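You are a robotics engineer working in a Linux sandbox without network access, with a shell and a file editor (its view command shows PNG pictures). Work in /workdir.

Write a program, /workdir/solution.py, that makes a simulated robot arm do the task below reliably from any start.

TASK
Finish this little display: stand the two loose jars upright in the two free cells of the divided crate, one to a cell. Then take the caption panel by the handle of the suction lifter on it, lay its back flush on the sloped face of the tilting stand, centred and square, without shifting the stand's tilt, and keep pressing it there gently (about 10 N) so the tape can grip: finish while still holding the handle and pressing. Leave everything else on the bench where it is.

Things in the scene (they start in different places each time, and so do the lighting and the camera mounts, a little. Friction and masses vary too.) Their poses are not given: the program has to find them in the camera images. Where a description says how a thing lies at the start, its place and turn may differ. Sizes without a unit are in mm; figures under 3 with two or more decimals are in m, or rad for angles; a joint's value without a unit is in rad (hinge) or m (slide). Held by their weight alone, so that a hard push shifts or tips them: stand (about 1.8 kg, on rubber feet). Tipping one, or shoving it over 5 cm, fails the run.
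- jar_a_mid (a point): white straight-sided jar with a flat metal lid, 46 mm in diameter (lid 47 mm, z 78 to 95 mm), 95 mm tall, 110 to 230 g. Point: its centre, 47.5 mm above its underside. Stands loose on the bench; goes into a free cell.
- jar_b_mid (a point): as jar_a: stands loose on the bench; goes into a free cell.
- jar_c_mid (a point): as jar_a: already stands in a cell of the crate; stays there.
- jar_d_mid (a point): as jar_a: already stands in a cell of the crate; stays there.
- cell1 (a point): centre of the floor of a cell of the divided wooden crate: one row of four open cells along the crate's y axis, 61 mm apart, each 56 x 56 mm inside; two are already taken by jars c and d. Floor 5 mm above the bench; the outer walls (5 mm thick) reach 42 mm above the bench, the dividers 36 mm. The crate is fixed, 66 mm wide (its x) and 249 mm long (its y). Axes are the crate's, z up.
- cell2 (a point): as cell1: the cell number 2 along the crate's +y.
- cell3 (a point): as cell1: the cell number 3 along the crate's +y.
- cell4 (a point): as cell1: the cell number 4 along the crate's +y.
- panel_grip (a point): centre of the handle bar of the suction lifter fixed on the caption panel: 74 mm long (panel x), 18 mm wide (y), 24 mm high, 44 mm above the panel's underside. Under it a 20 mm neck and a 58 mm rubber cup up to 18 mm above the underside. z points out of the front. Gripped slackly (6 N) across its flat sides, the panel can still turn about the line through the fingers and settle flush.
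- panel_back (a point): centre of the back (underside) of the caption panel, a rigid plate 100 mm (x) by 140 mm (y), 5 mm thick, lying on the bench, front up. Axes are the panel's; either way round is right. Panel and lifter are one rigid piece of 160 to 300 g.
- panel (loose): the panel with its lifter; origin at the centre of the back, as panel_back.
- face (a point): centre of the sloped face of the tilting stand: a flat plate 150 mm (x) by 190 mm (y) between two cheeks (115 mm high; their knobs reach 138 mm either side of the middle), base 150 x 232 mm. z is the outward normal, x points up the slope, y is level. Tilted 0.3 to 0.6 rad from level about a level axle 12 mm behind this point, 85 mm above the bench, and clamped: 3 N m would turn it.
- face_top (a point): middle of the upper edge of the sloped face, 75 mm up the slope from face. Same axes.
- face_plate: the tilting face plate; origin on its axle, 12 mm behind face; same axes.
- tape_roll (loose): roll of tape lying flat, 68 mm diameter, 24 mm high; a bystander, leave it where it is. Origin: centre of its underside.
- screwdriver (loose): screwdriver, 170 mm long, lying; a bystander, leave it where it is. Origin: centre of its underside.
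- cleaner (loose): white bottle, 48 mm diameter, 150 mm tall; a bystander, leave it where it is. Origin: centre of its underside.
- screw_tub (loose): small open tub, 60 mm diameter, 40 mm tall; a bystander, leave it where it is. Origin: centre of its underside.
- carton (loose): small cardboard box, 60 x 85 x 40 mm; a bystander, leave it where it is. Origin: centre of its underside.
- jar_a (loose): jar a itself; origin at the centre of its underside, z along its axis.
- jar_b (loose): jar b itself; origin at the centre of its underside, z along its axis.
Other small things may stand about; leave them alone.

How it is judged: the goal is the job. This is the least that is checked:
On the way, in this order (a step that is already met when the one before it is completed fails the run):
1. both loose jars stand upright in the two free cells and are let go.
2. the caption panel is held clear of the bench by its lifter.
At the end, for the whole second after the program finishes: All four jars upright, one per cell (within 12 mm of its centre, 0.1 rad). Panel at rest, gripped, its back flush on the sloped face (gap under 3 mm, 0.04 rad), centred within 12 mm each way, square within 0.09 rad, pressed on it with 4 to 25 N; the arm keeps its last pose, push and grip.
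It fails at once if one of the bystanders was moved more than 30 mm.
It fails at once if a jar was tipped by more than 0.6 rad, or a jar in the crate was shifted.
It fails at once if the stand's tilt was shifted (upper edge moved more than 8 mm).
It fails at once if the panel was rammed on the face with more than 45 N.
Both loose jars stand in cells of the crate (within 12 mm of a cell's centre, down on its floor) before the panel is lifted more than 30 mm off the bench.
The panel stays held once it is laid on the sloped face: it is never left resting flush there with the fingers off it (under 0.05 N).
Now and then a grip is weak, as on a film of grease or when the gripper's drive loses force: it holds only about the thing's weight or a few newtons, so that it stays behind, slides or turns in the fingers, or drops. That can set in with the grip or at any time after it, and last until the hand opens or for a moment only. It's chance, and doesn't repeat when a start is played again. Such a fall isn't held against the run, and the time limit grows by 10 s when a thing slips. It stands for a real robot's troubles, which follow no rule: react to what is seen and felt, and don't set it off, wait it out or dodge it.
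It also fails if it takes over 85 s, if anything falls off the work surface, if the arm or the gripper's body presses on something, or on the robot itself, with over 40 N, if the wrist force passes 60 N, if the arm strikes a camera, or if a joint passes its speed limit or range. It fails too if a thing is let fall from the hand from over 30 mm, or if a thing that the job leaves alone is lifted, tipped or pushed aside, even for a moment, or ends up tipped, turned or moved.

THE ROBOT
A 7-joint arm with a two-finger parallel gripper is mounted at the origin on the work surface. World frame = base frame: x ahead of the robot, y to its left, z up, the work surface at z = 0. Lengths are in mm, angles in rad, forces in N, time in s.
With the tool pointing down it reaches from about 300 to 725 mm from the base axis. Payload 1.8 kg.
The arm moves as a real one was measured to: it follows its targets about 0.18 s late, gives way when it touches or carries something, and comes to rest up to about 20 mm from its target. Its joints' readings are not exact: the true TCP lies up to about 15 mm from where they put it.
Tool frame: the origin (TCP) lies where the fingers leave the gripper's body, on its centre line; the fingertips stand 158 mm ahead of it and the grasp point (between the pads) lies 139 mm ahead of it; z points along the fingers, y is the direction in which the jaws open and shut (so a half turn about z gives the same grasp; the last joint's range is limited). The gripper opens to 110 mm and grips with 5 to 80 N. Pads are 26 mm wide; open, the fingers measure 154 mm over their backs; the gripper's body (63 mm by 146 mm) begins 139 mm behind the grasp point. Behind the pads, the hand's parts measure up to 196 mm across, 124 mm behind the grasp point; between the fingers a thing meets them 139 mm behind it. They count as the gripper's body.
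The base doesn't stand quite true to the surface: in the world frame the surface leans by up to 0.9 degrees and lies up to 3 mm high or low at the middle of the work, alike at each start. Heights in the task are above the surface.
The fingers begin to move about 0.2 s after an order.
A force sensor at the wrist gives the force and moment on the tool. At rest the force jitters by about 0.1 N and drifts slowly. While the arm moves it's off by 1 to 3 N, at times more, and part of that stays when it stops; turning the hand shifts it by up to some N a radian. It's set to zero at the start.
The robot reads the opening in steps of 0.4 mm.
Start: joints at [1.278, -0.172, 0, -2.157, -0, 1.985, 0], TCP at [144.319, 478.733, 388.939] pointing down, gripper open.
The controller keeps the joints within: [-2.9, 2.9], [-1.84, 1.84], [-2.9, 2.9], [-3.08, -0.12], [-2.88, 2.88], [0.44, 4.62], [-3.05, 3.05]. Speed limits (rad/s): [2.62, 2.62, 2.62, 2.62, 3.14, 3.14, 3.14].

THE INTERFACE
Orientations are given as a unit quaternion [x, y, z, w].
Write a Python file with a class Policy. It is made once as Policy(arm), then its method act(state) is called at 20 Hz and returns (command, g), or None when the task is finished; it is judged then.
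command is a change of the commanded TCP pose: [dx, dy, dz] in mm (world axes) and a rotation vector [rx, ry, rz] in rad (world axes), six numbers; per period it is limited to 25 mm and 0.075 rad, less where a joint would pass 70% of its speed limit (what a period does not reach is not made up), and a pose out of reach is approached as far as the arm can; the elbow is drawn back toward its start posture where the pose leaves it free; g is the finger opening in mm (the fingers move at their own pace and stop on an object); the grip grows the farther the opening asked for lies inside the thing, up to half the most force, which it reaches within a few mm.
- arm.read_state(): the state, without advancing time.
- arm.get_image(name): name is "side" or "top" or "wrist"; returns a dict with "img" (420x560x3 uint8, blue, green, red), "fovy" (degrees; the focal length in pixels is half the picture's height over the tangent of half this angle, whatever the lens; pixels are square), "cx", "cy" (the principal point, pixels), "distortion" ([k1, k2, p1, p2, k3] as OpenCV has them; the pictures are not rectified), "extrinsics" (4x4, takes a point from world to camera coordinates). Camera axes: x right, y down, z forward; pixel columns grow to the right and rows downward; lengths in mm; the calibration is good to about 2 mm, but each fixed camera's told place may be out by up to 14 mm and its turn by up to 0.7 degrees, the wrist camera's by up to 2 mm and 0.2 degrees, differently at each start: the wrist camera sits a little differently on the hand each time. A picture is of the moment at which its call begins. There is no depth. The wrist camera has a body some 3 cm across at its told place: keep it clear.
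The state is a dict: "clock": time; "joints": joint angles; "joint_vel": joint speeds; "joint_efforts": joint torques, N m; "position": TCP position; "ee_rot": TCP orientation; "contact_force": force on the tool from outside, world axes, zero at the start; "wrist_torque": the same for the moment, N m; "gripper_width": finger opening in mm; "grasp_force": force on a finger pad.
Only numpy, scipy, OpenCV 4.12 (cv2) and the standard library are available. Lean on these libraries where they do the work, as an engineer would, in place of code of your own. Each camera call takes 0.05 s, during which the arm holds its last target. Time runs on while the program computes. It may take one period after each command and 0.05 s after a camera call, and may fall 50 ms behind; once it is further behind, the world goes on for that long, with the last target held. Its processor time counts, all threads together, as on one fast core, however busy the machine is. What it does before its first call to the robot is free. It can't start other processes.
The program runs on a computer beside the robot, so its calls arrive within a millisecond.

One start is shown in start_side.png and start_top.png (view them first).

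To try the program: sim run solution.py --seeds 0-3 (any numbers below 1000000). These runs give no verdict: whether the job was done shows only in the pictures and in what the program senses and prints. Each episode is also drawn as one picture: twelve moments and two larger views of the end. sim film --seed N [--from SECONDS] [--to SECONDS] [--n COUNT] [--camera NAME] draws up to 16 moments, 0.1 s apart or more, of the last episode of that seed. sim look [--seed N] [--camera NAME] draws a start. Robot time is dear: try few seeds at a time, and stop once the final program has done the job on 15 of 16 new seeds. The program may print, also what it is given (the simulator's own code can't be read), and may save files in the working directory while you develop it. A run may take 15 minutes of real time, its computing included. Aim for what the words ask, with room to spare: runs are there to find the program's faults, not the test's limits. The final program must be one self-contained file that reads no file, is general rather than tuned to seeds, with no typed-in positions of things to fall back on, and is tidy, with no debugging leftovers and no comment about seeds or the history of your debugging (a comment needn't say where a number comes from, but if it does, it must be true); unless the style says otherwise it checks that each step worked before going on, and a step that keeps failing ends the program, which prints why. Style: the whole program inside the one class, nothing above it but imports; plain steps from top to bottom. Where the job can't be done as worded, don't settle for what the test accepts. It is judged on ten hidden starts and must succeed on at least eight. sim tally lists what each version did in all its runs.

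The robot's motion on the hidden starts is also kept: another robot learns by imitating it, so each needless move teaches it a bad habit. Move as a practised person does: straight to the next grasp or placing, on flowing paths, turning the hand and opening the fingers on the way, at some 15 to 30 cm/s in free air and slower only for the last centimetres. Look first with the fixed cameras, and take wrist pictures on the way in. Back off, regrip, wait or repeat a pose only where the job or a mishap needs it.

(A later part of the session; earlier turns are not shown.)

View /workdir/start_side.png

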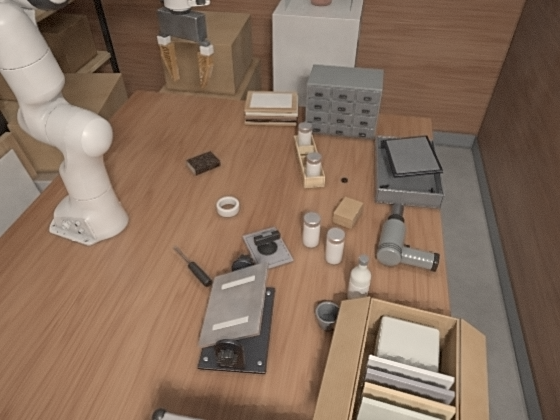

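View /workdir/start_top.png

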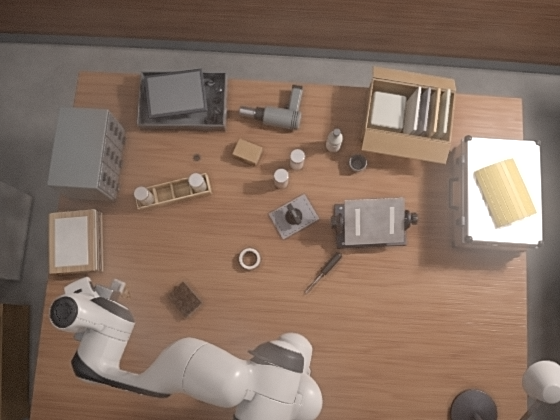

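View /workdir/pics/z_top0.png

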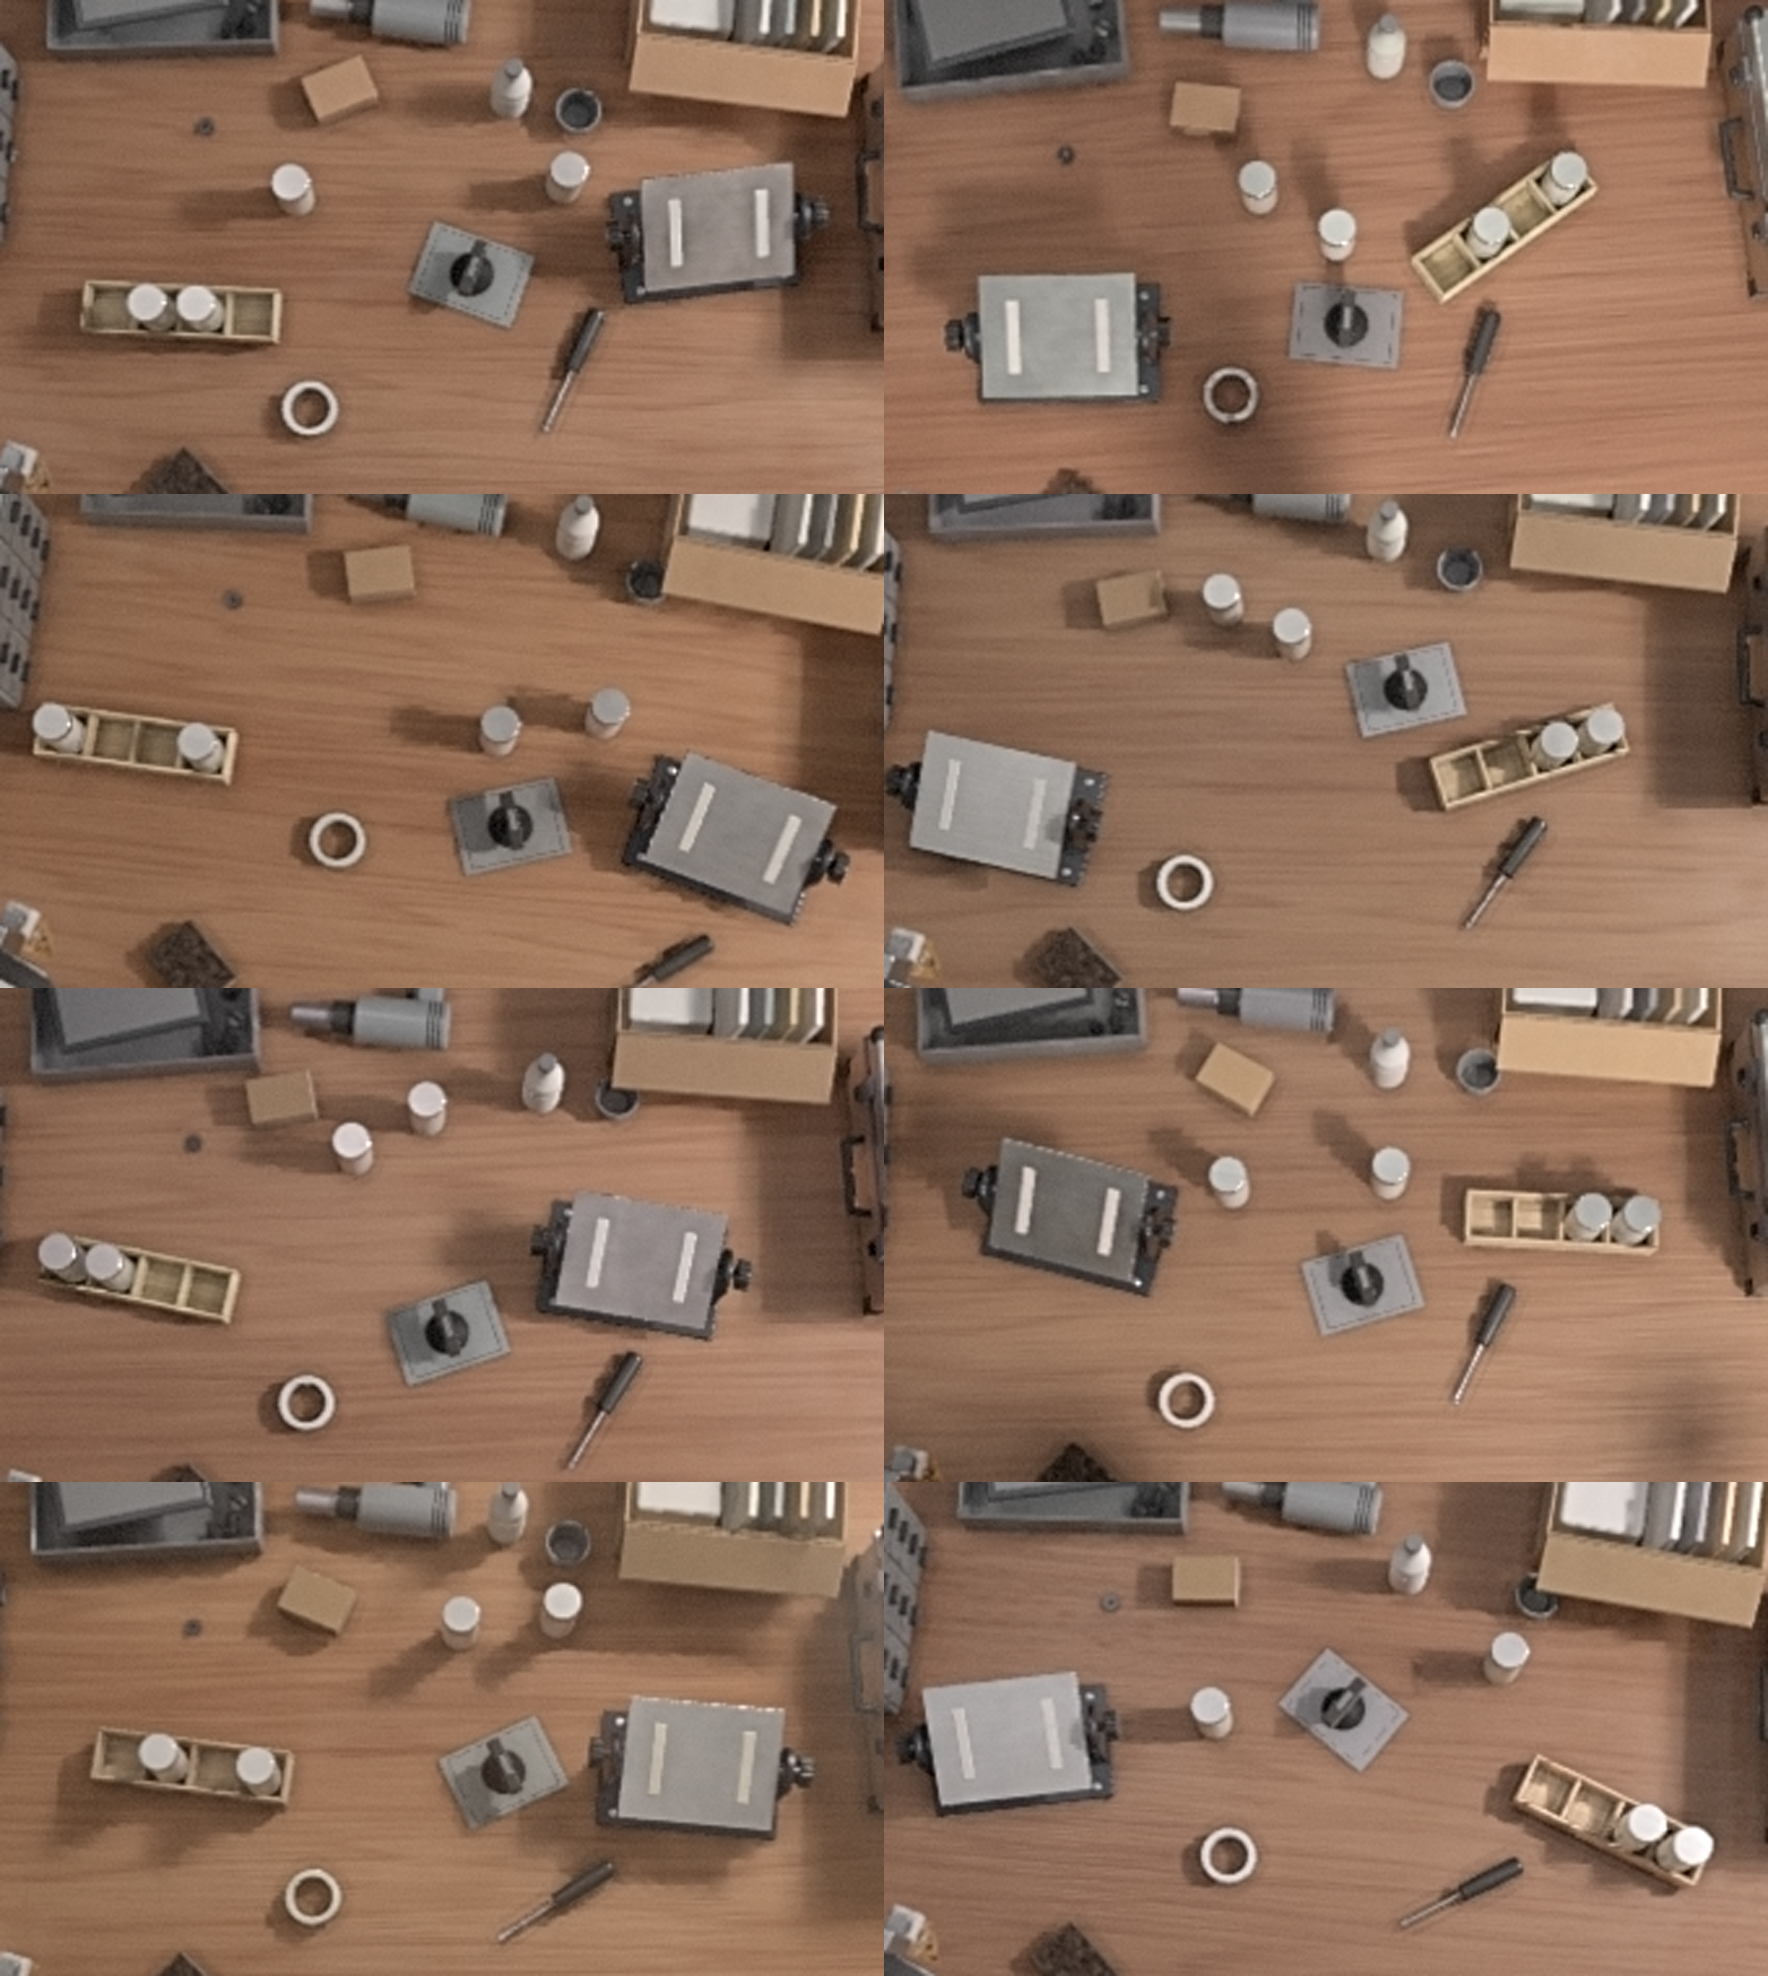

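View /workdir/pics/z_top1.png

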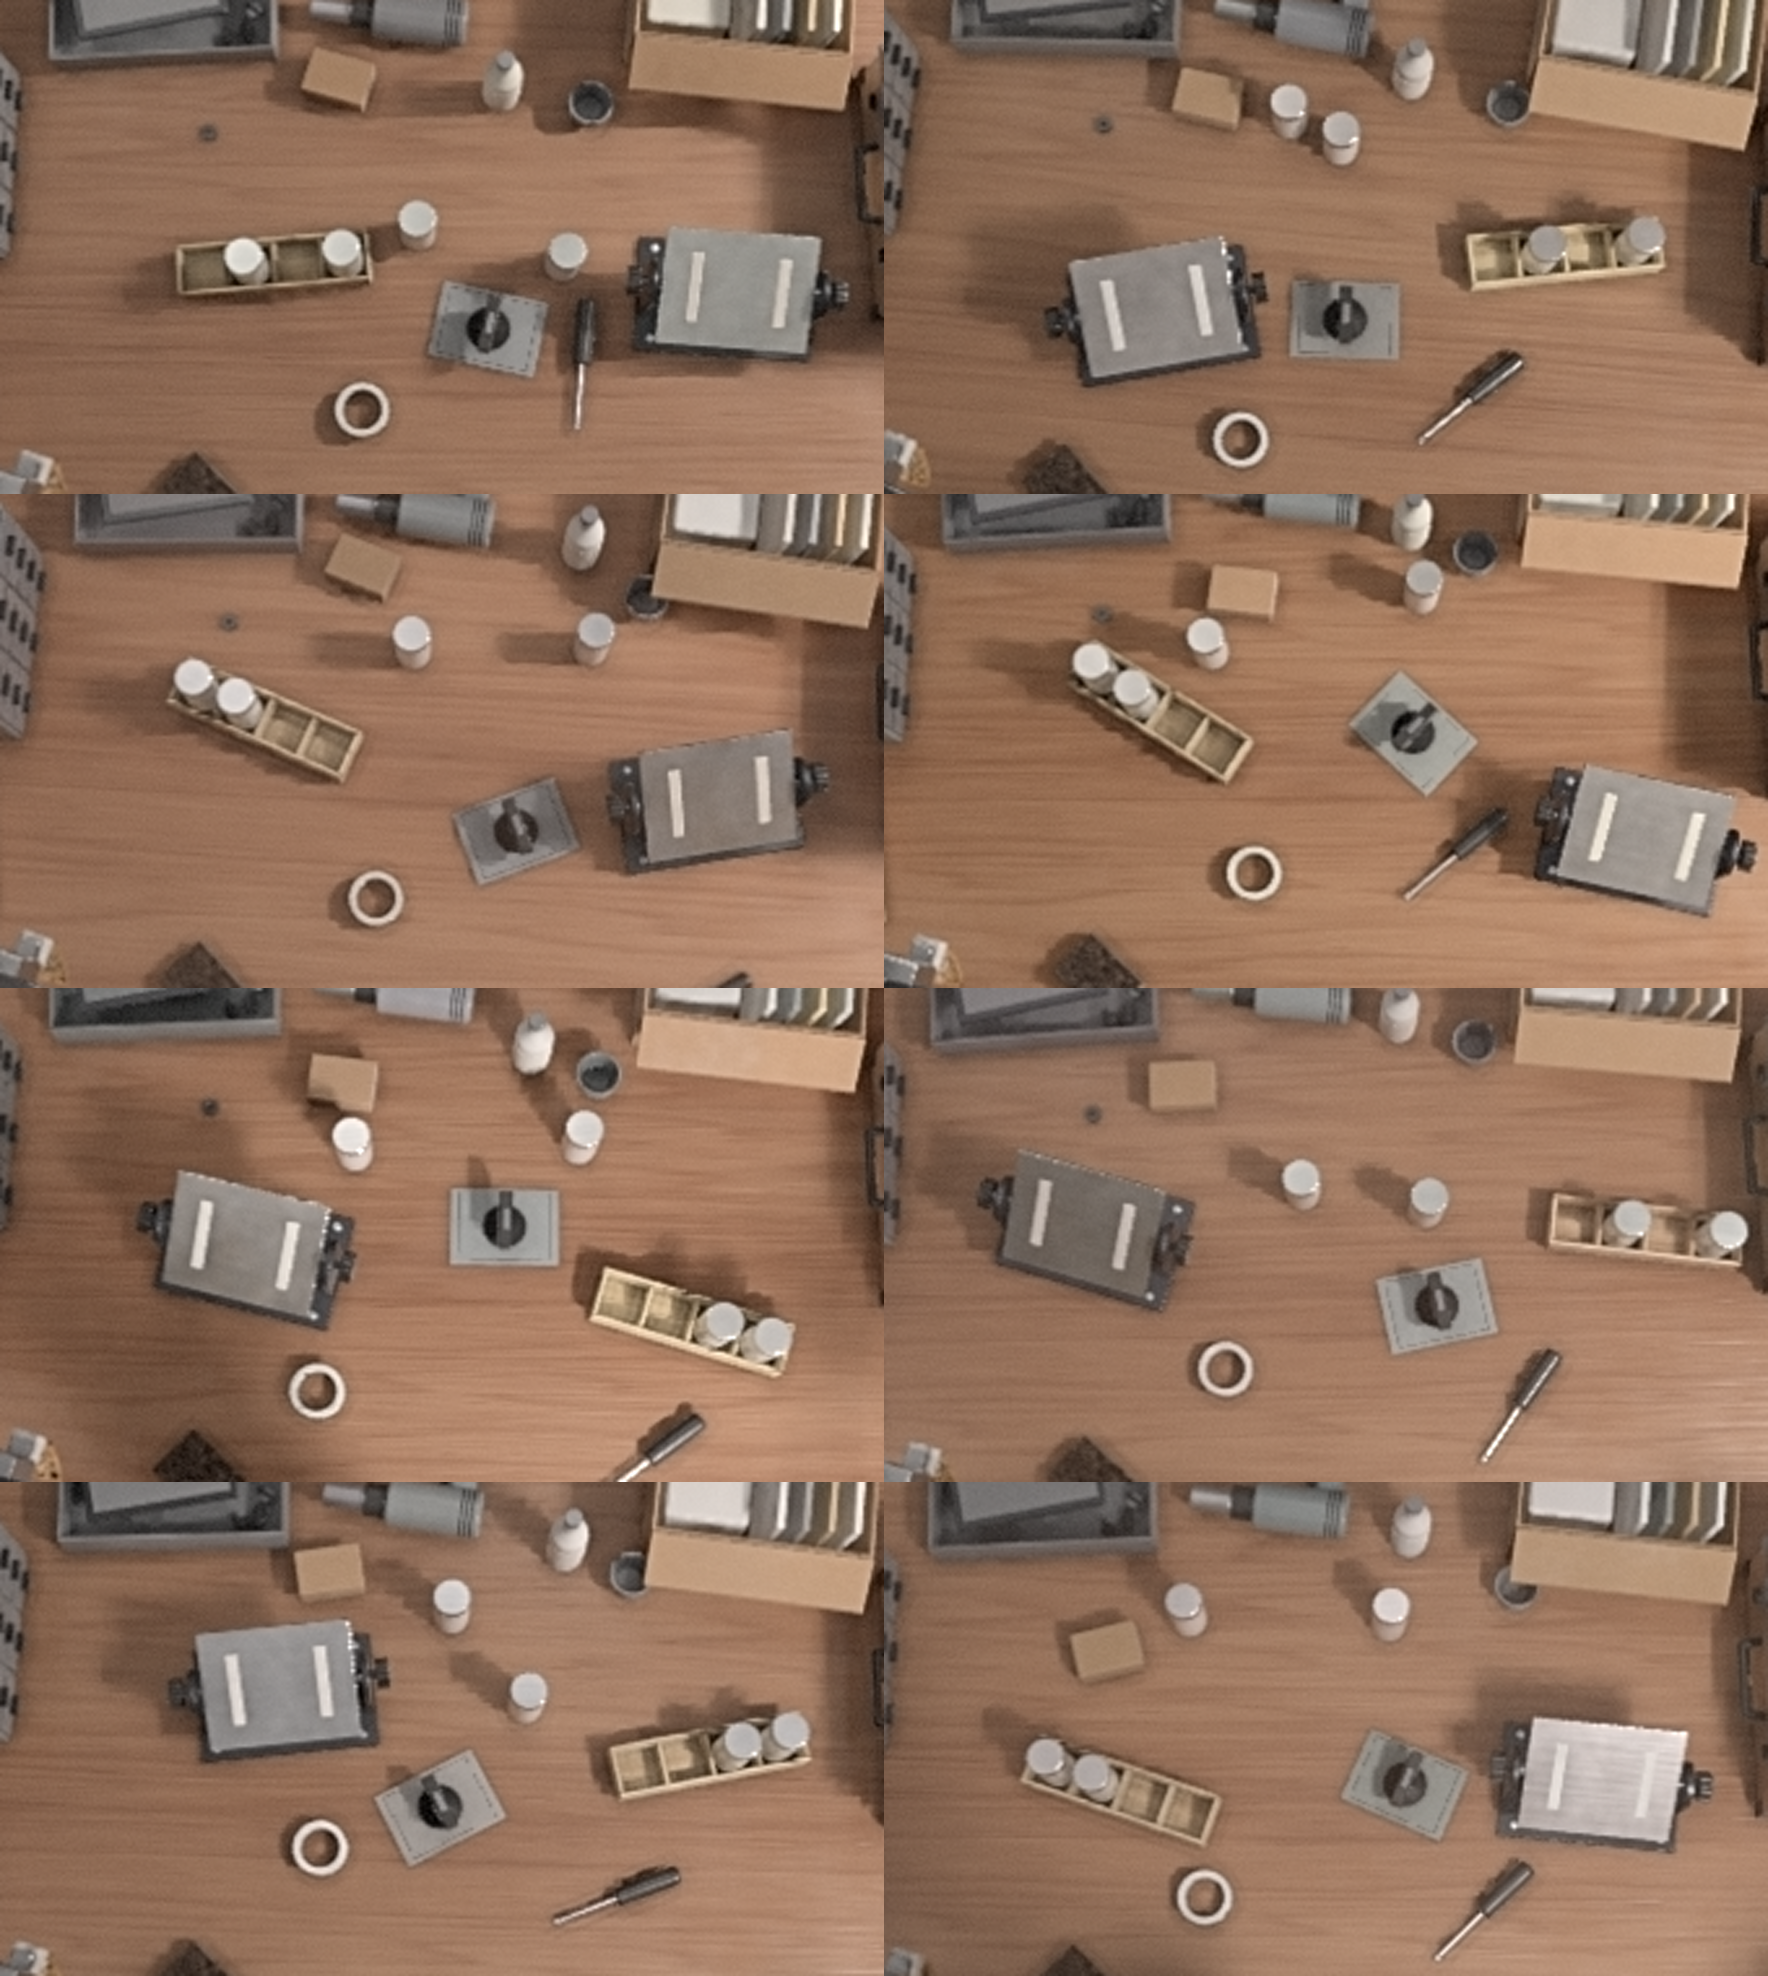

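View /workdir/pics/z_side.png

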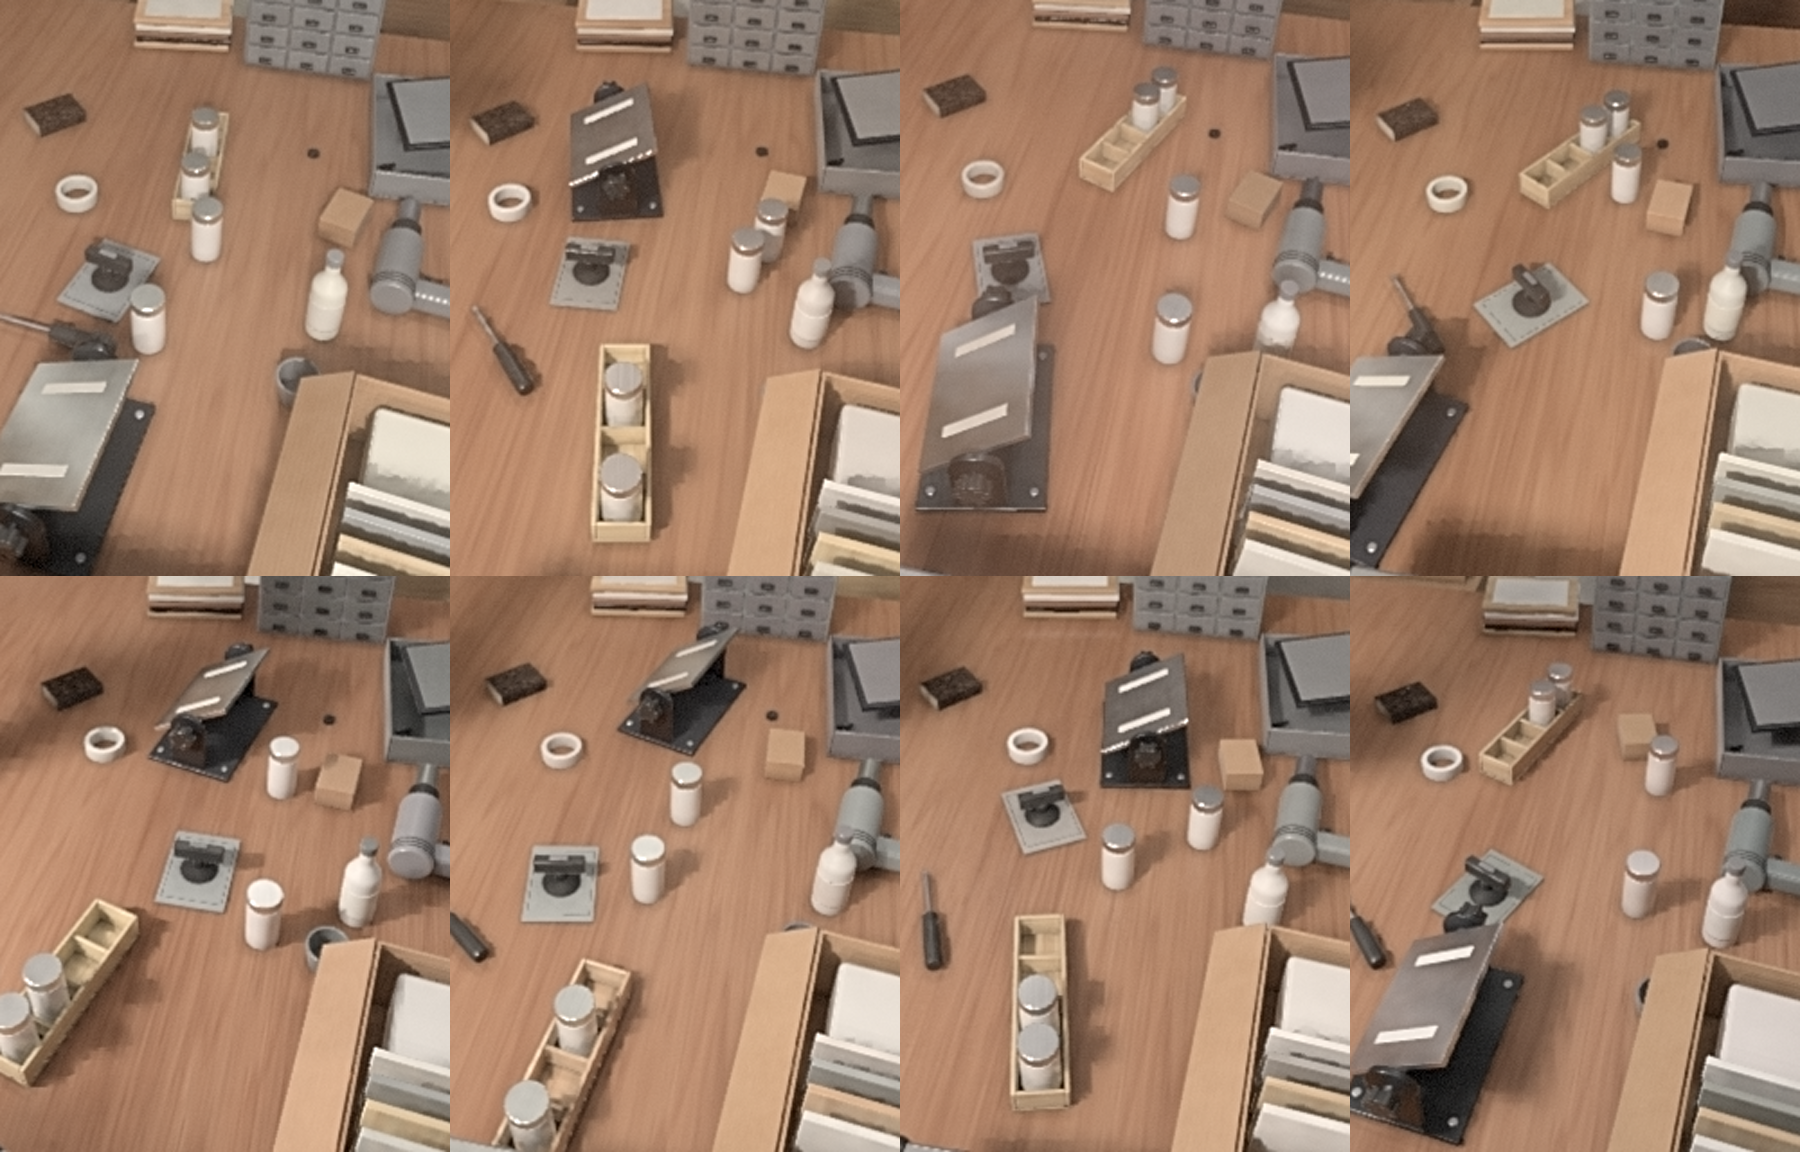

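```bash
cd /workdir; cat > v0.py <<'E'
import pickle,cv2,numpy as np
def proj(c,P):
    E=c['extrinsics'];f=210/np.tan(np.radians(c['fovy'])/2)
    q=P@E[:3,:3].T+E[:3,3];u=q[...,:2]/q[...,2:]
    u=u*(1+c['distortion'][0]*(u**2).sum(-1,keepdims=True))
    return u*f+[c['cx'],c['cy']]
def ortho(c,img,z,s=2.5):
    X,Y=np.meshgrid(np.arange(250,850,s),np.arange(-650,650,s),indexing='ij')
    uv=proj(c,np.dstack([X,Y,X*0+z])).astype(np.float32)
    return cv2.remap(img,uv,None,cv2.INTER_LINEAR)
if __name__=='__main__':
  rows=[]
  for i in (0,1,5,6,7,13,15):
    c=pickle.load(open(f'data/start{i}.pkl','rb'))['top']
    o=ortho(c,c['img'],42);L=np.log(o.astype(np.float32)+8)
    a=L[...,2]-L[...,1];b=L[...,1]-L[...,0]
    print(np.median(a),np.median(b))
    g=lambda x:cv2.cvtColor(np.clip(x*255,0,255).astype(np.uint8),8)
    rows.append(np.hstack([o,g(1-a/np.median(a)),g(.5+2*(b-a))]))
  cv2.imwrite('pics/a.png',np.vstack(rows))
E
python3 v0.py
```

View /workdir/pics/a.png

```text
0.2757058 0.21680784
0.29310226 0.20997334
0.24763441 0.2014823
0.2623639 0.23841095
0.24817944 0.17504883
0.25299644 0.19706392
0.2496543 0.19637299
```

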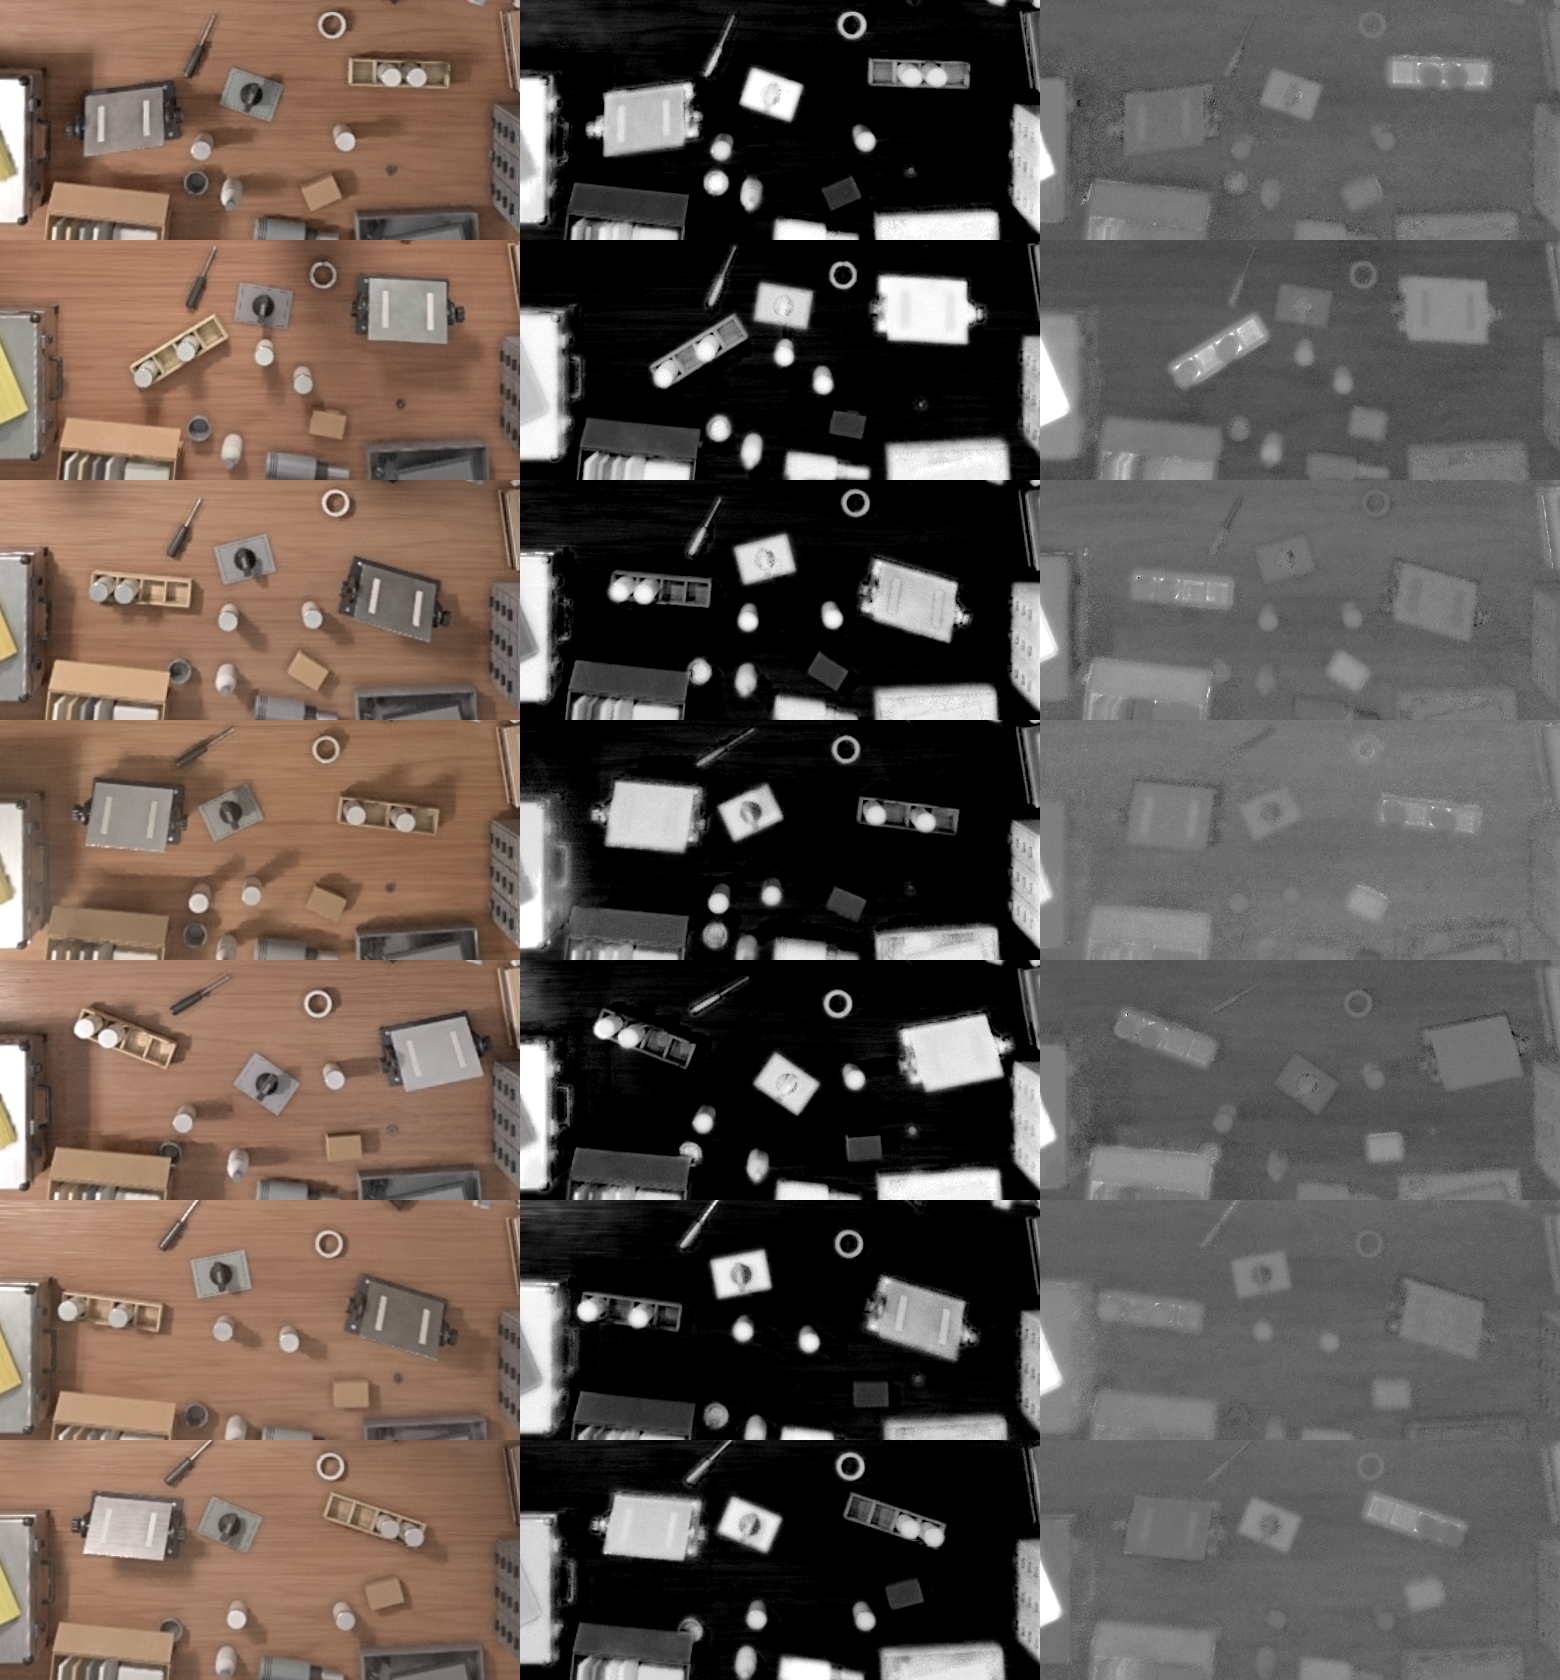

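```bash
cd /workdir; cat > v1.py <<'E'
import pickle,cv2,numpy as np,time
from v0 import proj
cv2.setNumThreads(1)
S=3.0
XS=np.arange(200,860,S);YS=np.arange(-680,680,S)
GX,GY=np.meshgrid(XS,YS,indexing='ij')
def ortho(c,img,z):
    uv=proj(c,np.dstack([GX,GY,GX*0+z])).astype(np.float32)
    return cv2.remap(img,uv,None,cv2.INTER_LINEAR)
def kern(fn,yaw,r):
    a=np.arange(-int(r/S),int(r/S)+1)*S;X,Y=np.meshgrid(a,a,indexing='ij')
    x=np.abs(np.cos(yaw)*X+np.sin(yaw)*Y);y=np.abs(-np.sin(yaw)*X+np.cos(yaw)*Y)
    p,n=fn(x,y);return (p/p.sum()-n/n.sum()).astype(np.float32)
def box(x,y,a,b):return (x<a)&(y<b)
def best(m,fn,r,yaws,ok):
    sc=np.array([cv2.filter2D(m,-1,kern(fn,a,r)) for a in yaws])*ok
    k,i,j=np.unravel_index(sc.argmax(),sc.shape)
    s2=sc.max(0)[np.hypot(GX-XS[i],GY-YS[j])>100].max()
    return np.array([XS[i],YS[j],yaws[k]]),sc.max(),s2
ims=[]
for s in range(16):
    c=pickle.load(open(f'data/start{s}.pkl','rb'))['top']
    t=time.time()
    L=np.log(c['img'].astype(np.float32)+8);a=L[...,2]-L[...,1]
    g=np.clip(1-a/np.median(ortho(c,a,0)),0,1);lum=L[...,1]-np.median(ortho(c,L[...,1].copy(),0))
    R=np.hypot(GX,GY);ok=(R>280)&(R<770)
    yaws=np.arange(-90,90,7.5)*np.pi/180
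    pan=best(ortho(c,g,5),lambda x,y:(box(x,y,48,68)&~box(x,y,30,30),box(x,y,64,84)&~box(x,y,52,72)),110,yaws,ok)
    st=best(ortho(c,g,70),lambda x,y:(box(x,y,70,100)|box(x,y,18,135),box(x,y,100,135)&~box(x,y,82,118)&(x>30)),170,yaws,ok)
    cr=best(ortho(c,np.minimum(g,.4)/.4,42),lambda x,y:(box(x,y,33,124.5)&~box(x,y,27,118.5),box(x,y,48,140)&~box(x,y,38,130)),150,yaws,ok)
    gl=ortho(c,g*np.clip(1+lum*2.5,0,1),95);l95=ortho(c,lum,95)
    k=kern(lambda x,y:(np.hypot(x,y)<22,(np.hypot(x,y)>26)&(np.hypot(x,y)<35)),0,36)
    sc=cv2.filter2D(gl,-1,k)
    gm=np.hypot(cv2.Sobel(l95,-1,1,0),cv2.Sobel(l95,-1,0,1))/8
    k=kern(lambda x,y:(abs(np.hypot(x,y)-23.5)<2,np.hypot(x,y)<17),0,36)
    e=cv2.filter2D(np.minimum(gm,.1)/.1,-1,k)
    tot=(sc+e)*(R>280)*(R<860);lids=[]
    for n in range(6):
        i,j=np.unravel_index(tot.argmax(),tot.shape);lids.append((XS[i],YS[j],sc[i,j],e[i,j]));tot[np.hypot(GX-XS[i],GY-YS[j])<40]=0
    np.set_printoptions(precision=2,suppress=True,linewidth=200)
    print(s,'%.2f'%(time.time()-t),*['%s %.2f %.2f'%x for x in (pan,st,cr)])
    print('   ',*['(%d %d %.2f %.2f)'%l for l in lids])
E
python3 v1.py
```

```text
0 0.36 [491.   -23.    -0.39] 0.83 0.41 [ 539.   -323.      0.13] 0.70 0.41 [434. 346.   0.] 0.88 0.45
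    (590 208 0.67 0.89) (611 -143 0.64 0.88) (434 382 0.54 0.89) (434 319 0.52 0.87) (437 -53 0.53 0.45) (464 28 0.47 0.49)
1 0.33 [419.     7.    -0.13] 0.68 0.42 [419. 355.   0.] 0.88 0.42 [ 527.   -203.      0.52] 0.85 0.45
    (527 10 0.68 0.87) (596 106 0.69 0.85) (581 -284 0.59 0.87) (518 -179 0.49 0.83) (740 -65 0.48 0.59) (476 433 0.43 0.55)
2 0.33 [428.   -50.     0.26] 0.73 0.38 [ 434.   -323.     -0.26] 0.77 0.40 [485. 439.   0.] 0.79 0.42
    (491 532 0.60 0.88) (539 -26 0.66 0.81) (482 349 0.56 0.83) (575 -158 0.60 0.72) (401 -239 0.37 0.52) (461 -419 0.38 0.50)
3 0.32 [ 575.   -104.      0.26] 0.78 0.49 [401.   406.    -0.26] 0.83 0.41 [ 482.   -263.      0.26] 0.70 0.47
    (635 49 0.66 0.88) (680 139 0.66 0.87) (494 -290 0.60 0.86) (515 -350 0.62 0.84) (335 349 0.40 0.61) (590 -134 0.48 0.48)
4 0.32 [407.     7.     0.26] 0.80 0.41 [ 479.   -233.     -0.26] 0.69 0.40 [488.   397.    -0.26] 0.80 0.45
    (644 121 0.67 0.88) (695 25 0.63 0.88) (512 490 0.61 0.84) (500 433 0.46 0.83) (431 -26 0.54 0.51) (383 -38 0.50 0.42)
5 0.32 [452.   -41.     0.26] 0.73 0.39 [542.   325.    -0.26] 0.72 0.39 [ 521.   -302.     -0.13] 0.74 0.41
    (590 -77 0.70 0.86) (584 127 0.71 0.83) (518 -392 0.62 0.81) (524 -332 0.59 0.82) (812 88 0.45 0.45) (404 -2 0.45 0.44)
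6 0.32 [488.   -77.     0.39] 0.70 0.45 [ 485.   -314.     -0.13] 0.71 0.37 [491.   319.    -0.13] 0.73 0.37
    (689 -149 0.74 0.85) (479 232 0.61 0.90) (671 -20 0.62 0.88) (494 355 0.59 0.89) (785 337 0.52 0.56) (200 556 0.36 0.54)
7 0.32 [566.    16.    -0.65] 0.73 0.38 [476.   421.     0.13] 0.75 0.38 [ 446.   -341.     -0.39] 0.65 0.38
    (641 -188 0.70 0.90) (413 -428 0.70 0.90) (536 181 0.67 0.85) (437 -368 0.59 0.89) (593 37 0.53 0.60) (542 -35 0.46 0.51)
8 0.32 [419.   -50.    -0.26] 0.80 0.39 [ 455. -353.    0.] 0.80 0.43 [500.   229.     0.13] 0.71 0.37
    (503 -146 0.70 0.89) (545 46 0.70 0.89) (509 142 0.66 0.86) (497 262 0.65 0.86) (788 331 0.48 0.51) (371 -80 0.52 0.46)
9 0.31 [458.   1.   0.] 0.73 0.41 [446.   232.     0.26] 0.77 0.48 [ 560.   -278.      0.13] 0.79 0.39
    (719 94 0.60 0.86) (689 25 0.59 0.86) (581 -368 0.49 0.75) (560 -245 0.43 0.71) (374 292 0.39 0.50) (476 325 0.37 0.52)
10 0.32 [410.   -47.     0.39] 0.70 0.37 [ 452.   -290.      0.26] 0.62 0.38 [539.   283.    -0.39] 0.82 0.45
    (575 370 0.67 0.89) (644 97 0.64 0.90) (659 -137 0.68 0.84) (554 313 0.54 0.89) (227 643 0.36 0.47) (455 -578 0.40 0.41)
11 0.32 [500.   -77.    -0.79] 0.79 0.37 [ 356.   -356.     -0.26] 0.71 0.40 [524.   256.    -0.52] 0.77 0.43
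    (575 334 0.64 0.90) (608 190 0.65 0.88) (683 -89 0.63 0.83) (542 280 0.51 0.84) (200 634 0.51 0.72) (434 -86 0.50 0.51)
12 0.34 [527. -41.   0.] 0.84 0.40 [485.   277.    -0.26] 0.78 0.44 [ 401.   -275.     -0.26] 0.91 0.42
    (635 -137 0.66 0.86) (626 157 0.64 0.85) (395 -305 0.54 0.81) (377 -365 0.56 0.78) (737 -74 0.50 0.58) (485 10 0.52 0.53)
13 0.32 [ 440.   -101.      0.13] 0.76 0.38 [539.   340.    -0.26] 0.61 0.50 [ 527.   -374.     -0.13] 0.73 0.39
    (515 -467 0.71 0.88) (593 70 0.71 0.89) (566 -89 0.69 0.89) (533 -344 0.61 0.83) (461 -134 0.50 0.48) (410 -140 0.48 0.44)
14 0.31 [440.    46.     0.52] 0.74 0.39 [575.   250.     0.13] 0.82 0.36 [ 515.   -296.      0.26] 0.86 0.43
    (695 43 0.67 0.88) (578 -59 0.67 0.86) (539 -386 0.59 0.89) (524 -326 0.53 0.85) (470 22 0.46 0.50) (617 337 0.41 0.54)
15 0.31 [467.   -80.    -0.39] 0.74 0.38 [ 461.   -314.     -0.13] 0.72 0.39 [449.   286.    -0.26] 0.66 0.40
    (683 -59 0.63 0.89) (485 373 0.56 0.86) (686 208 0.59 0.83) (464 316 0.46 0.84) (773 -83 0.47 0.45) (413 -104 0.47 0.44)
```

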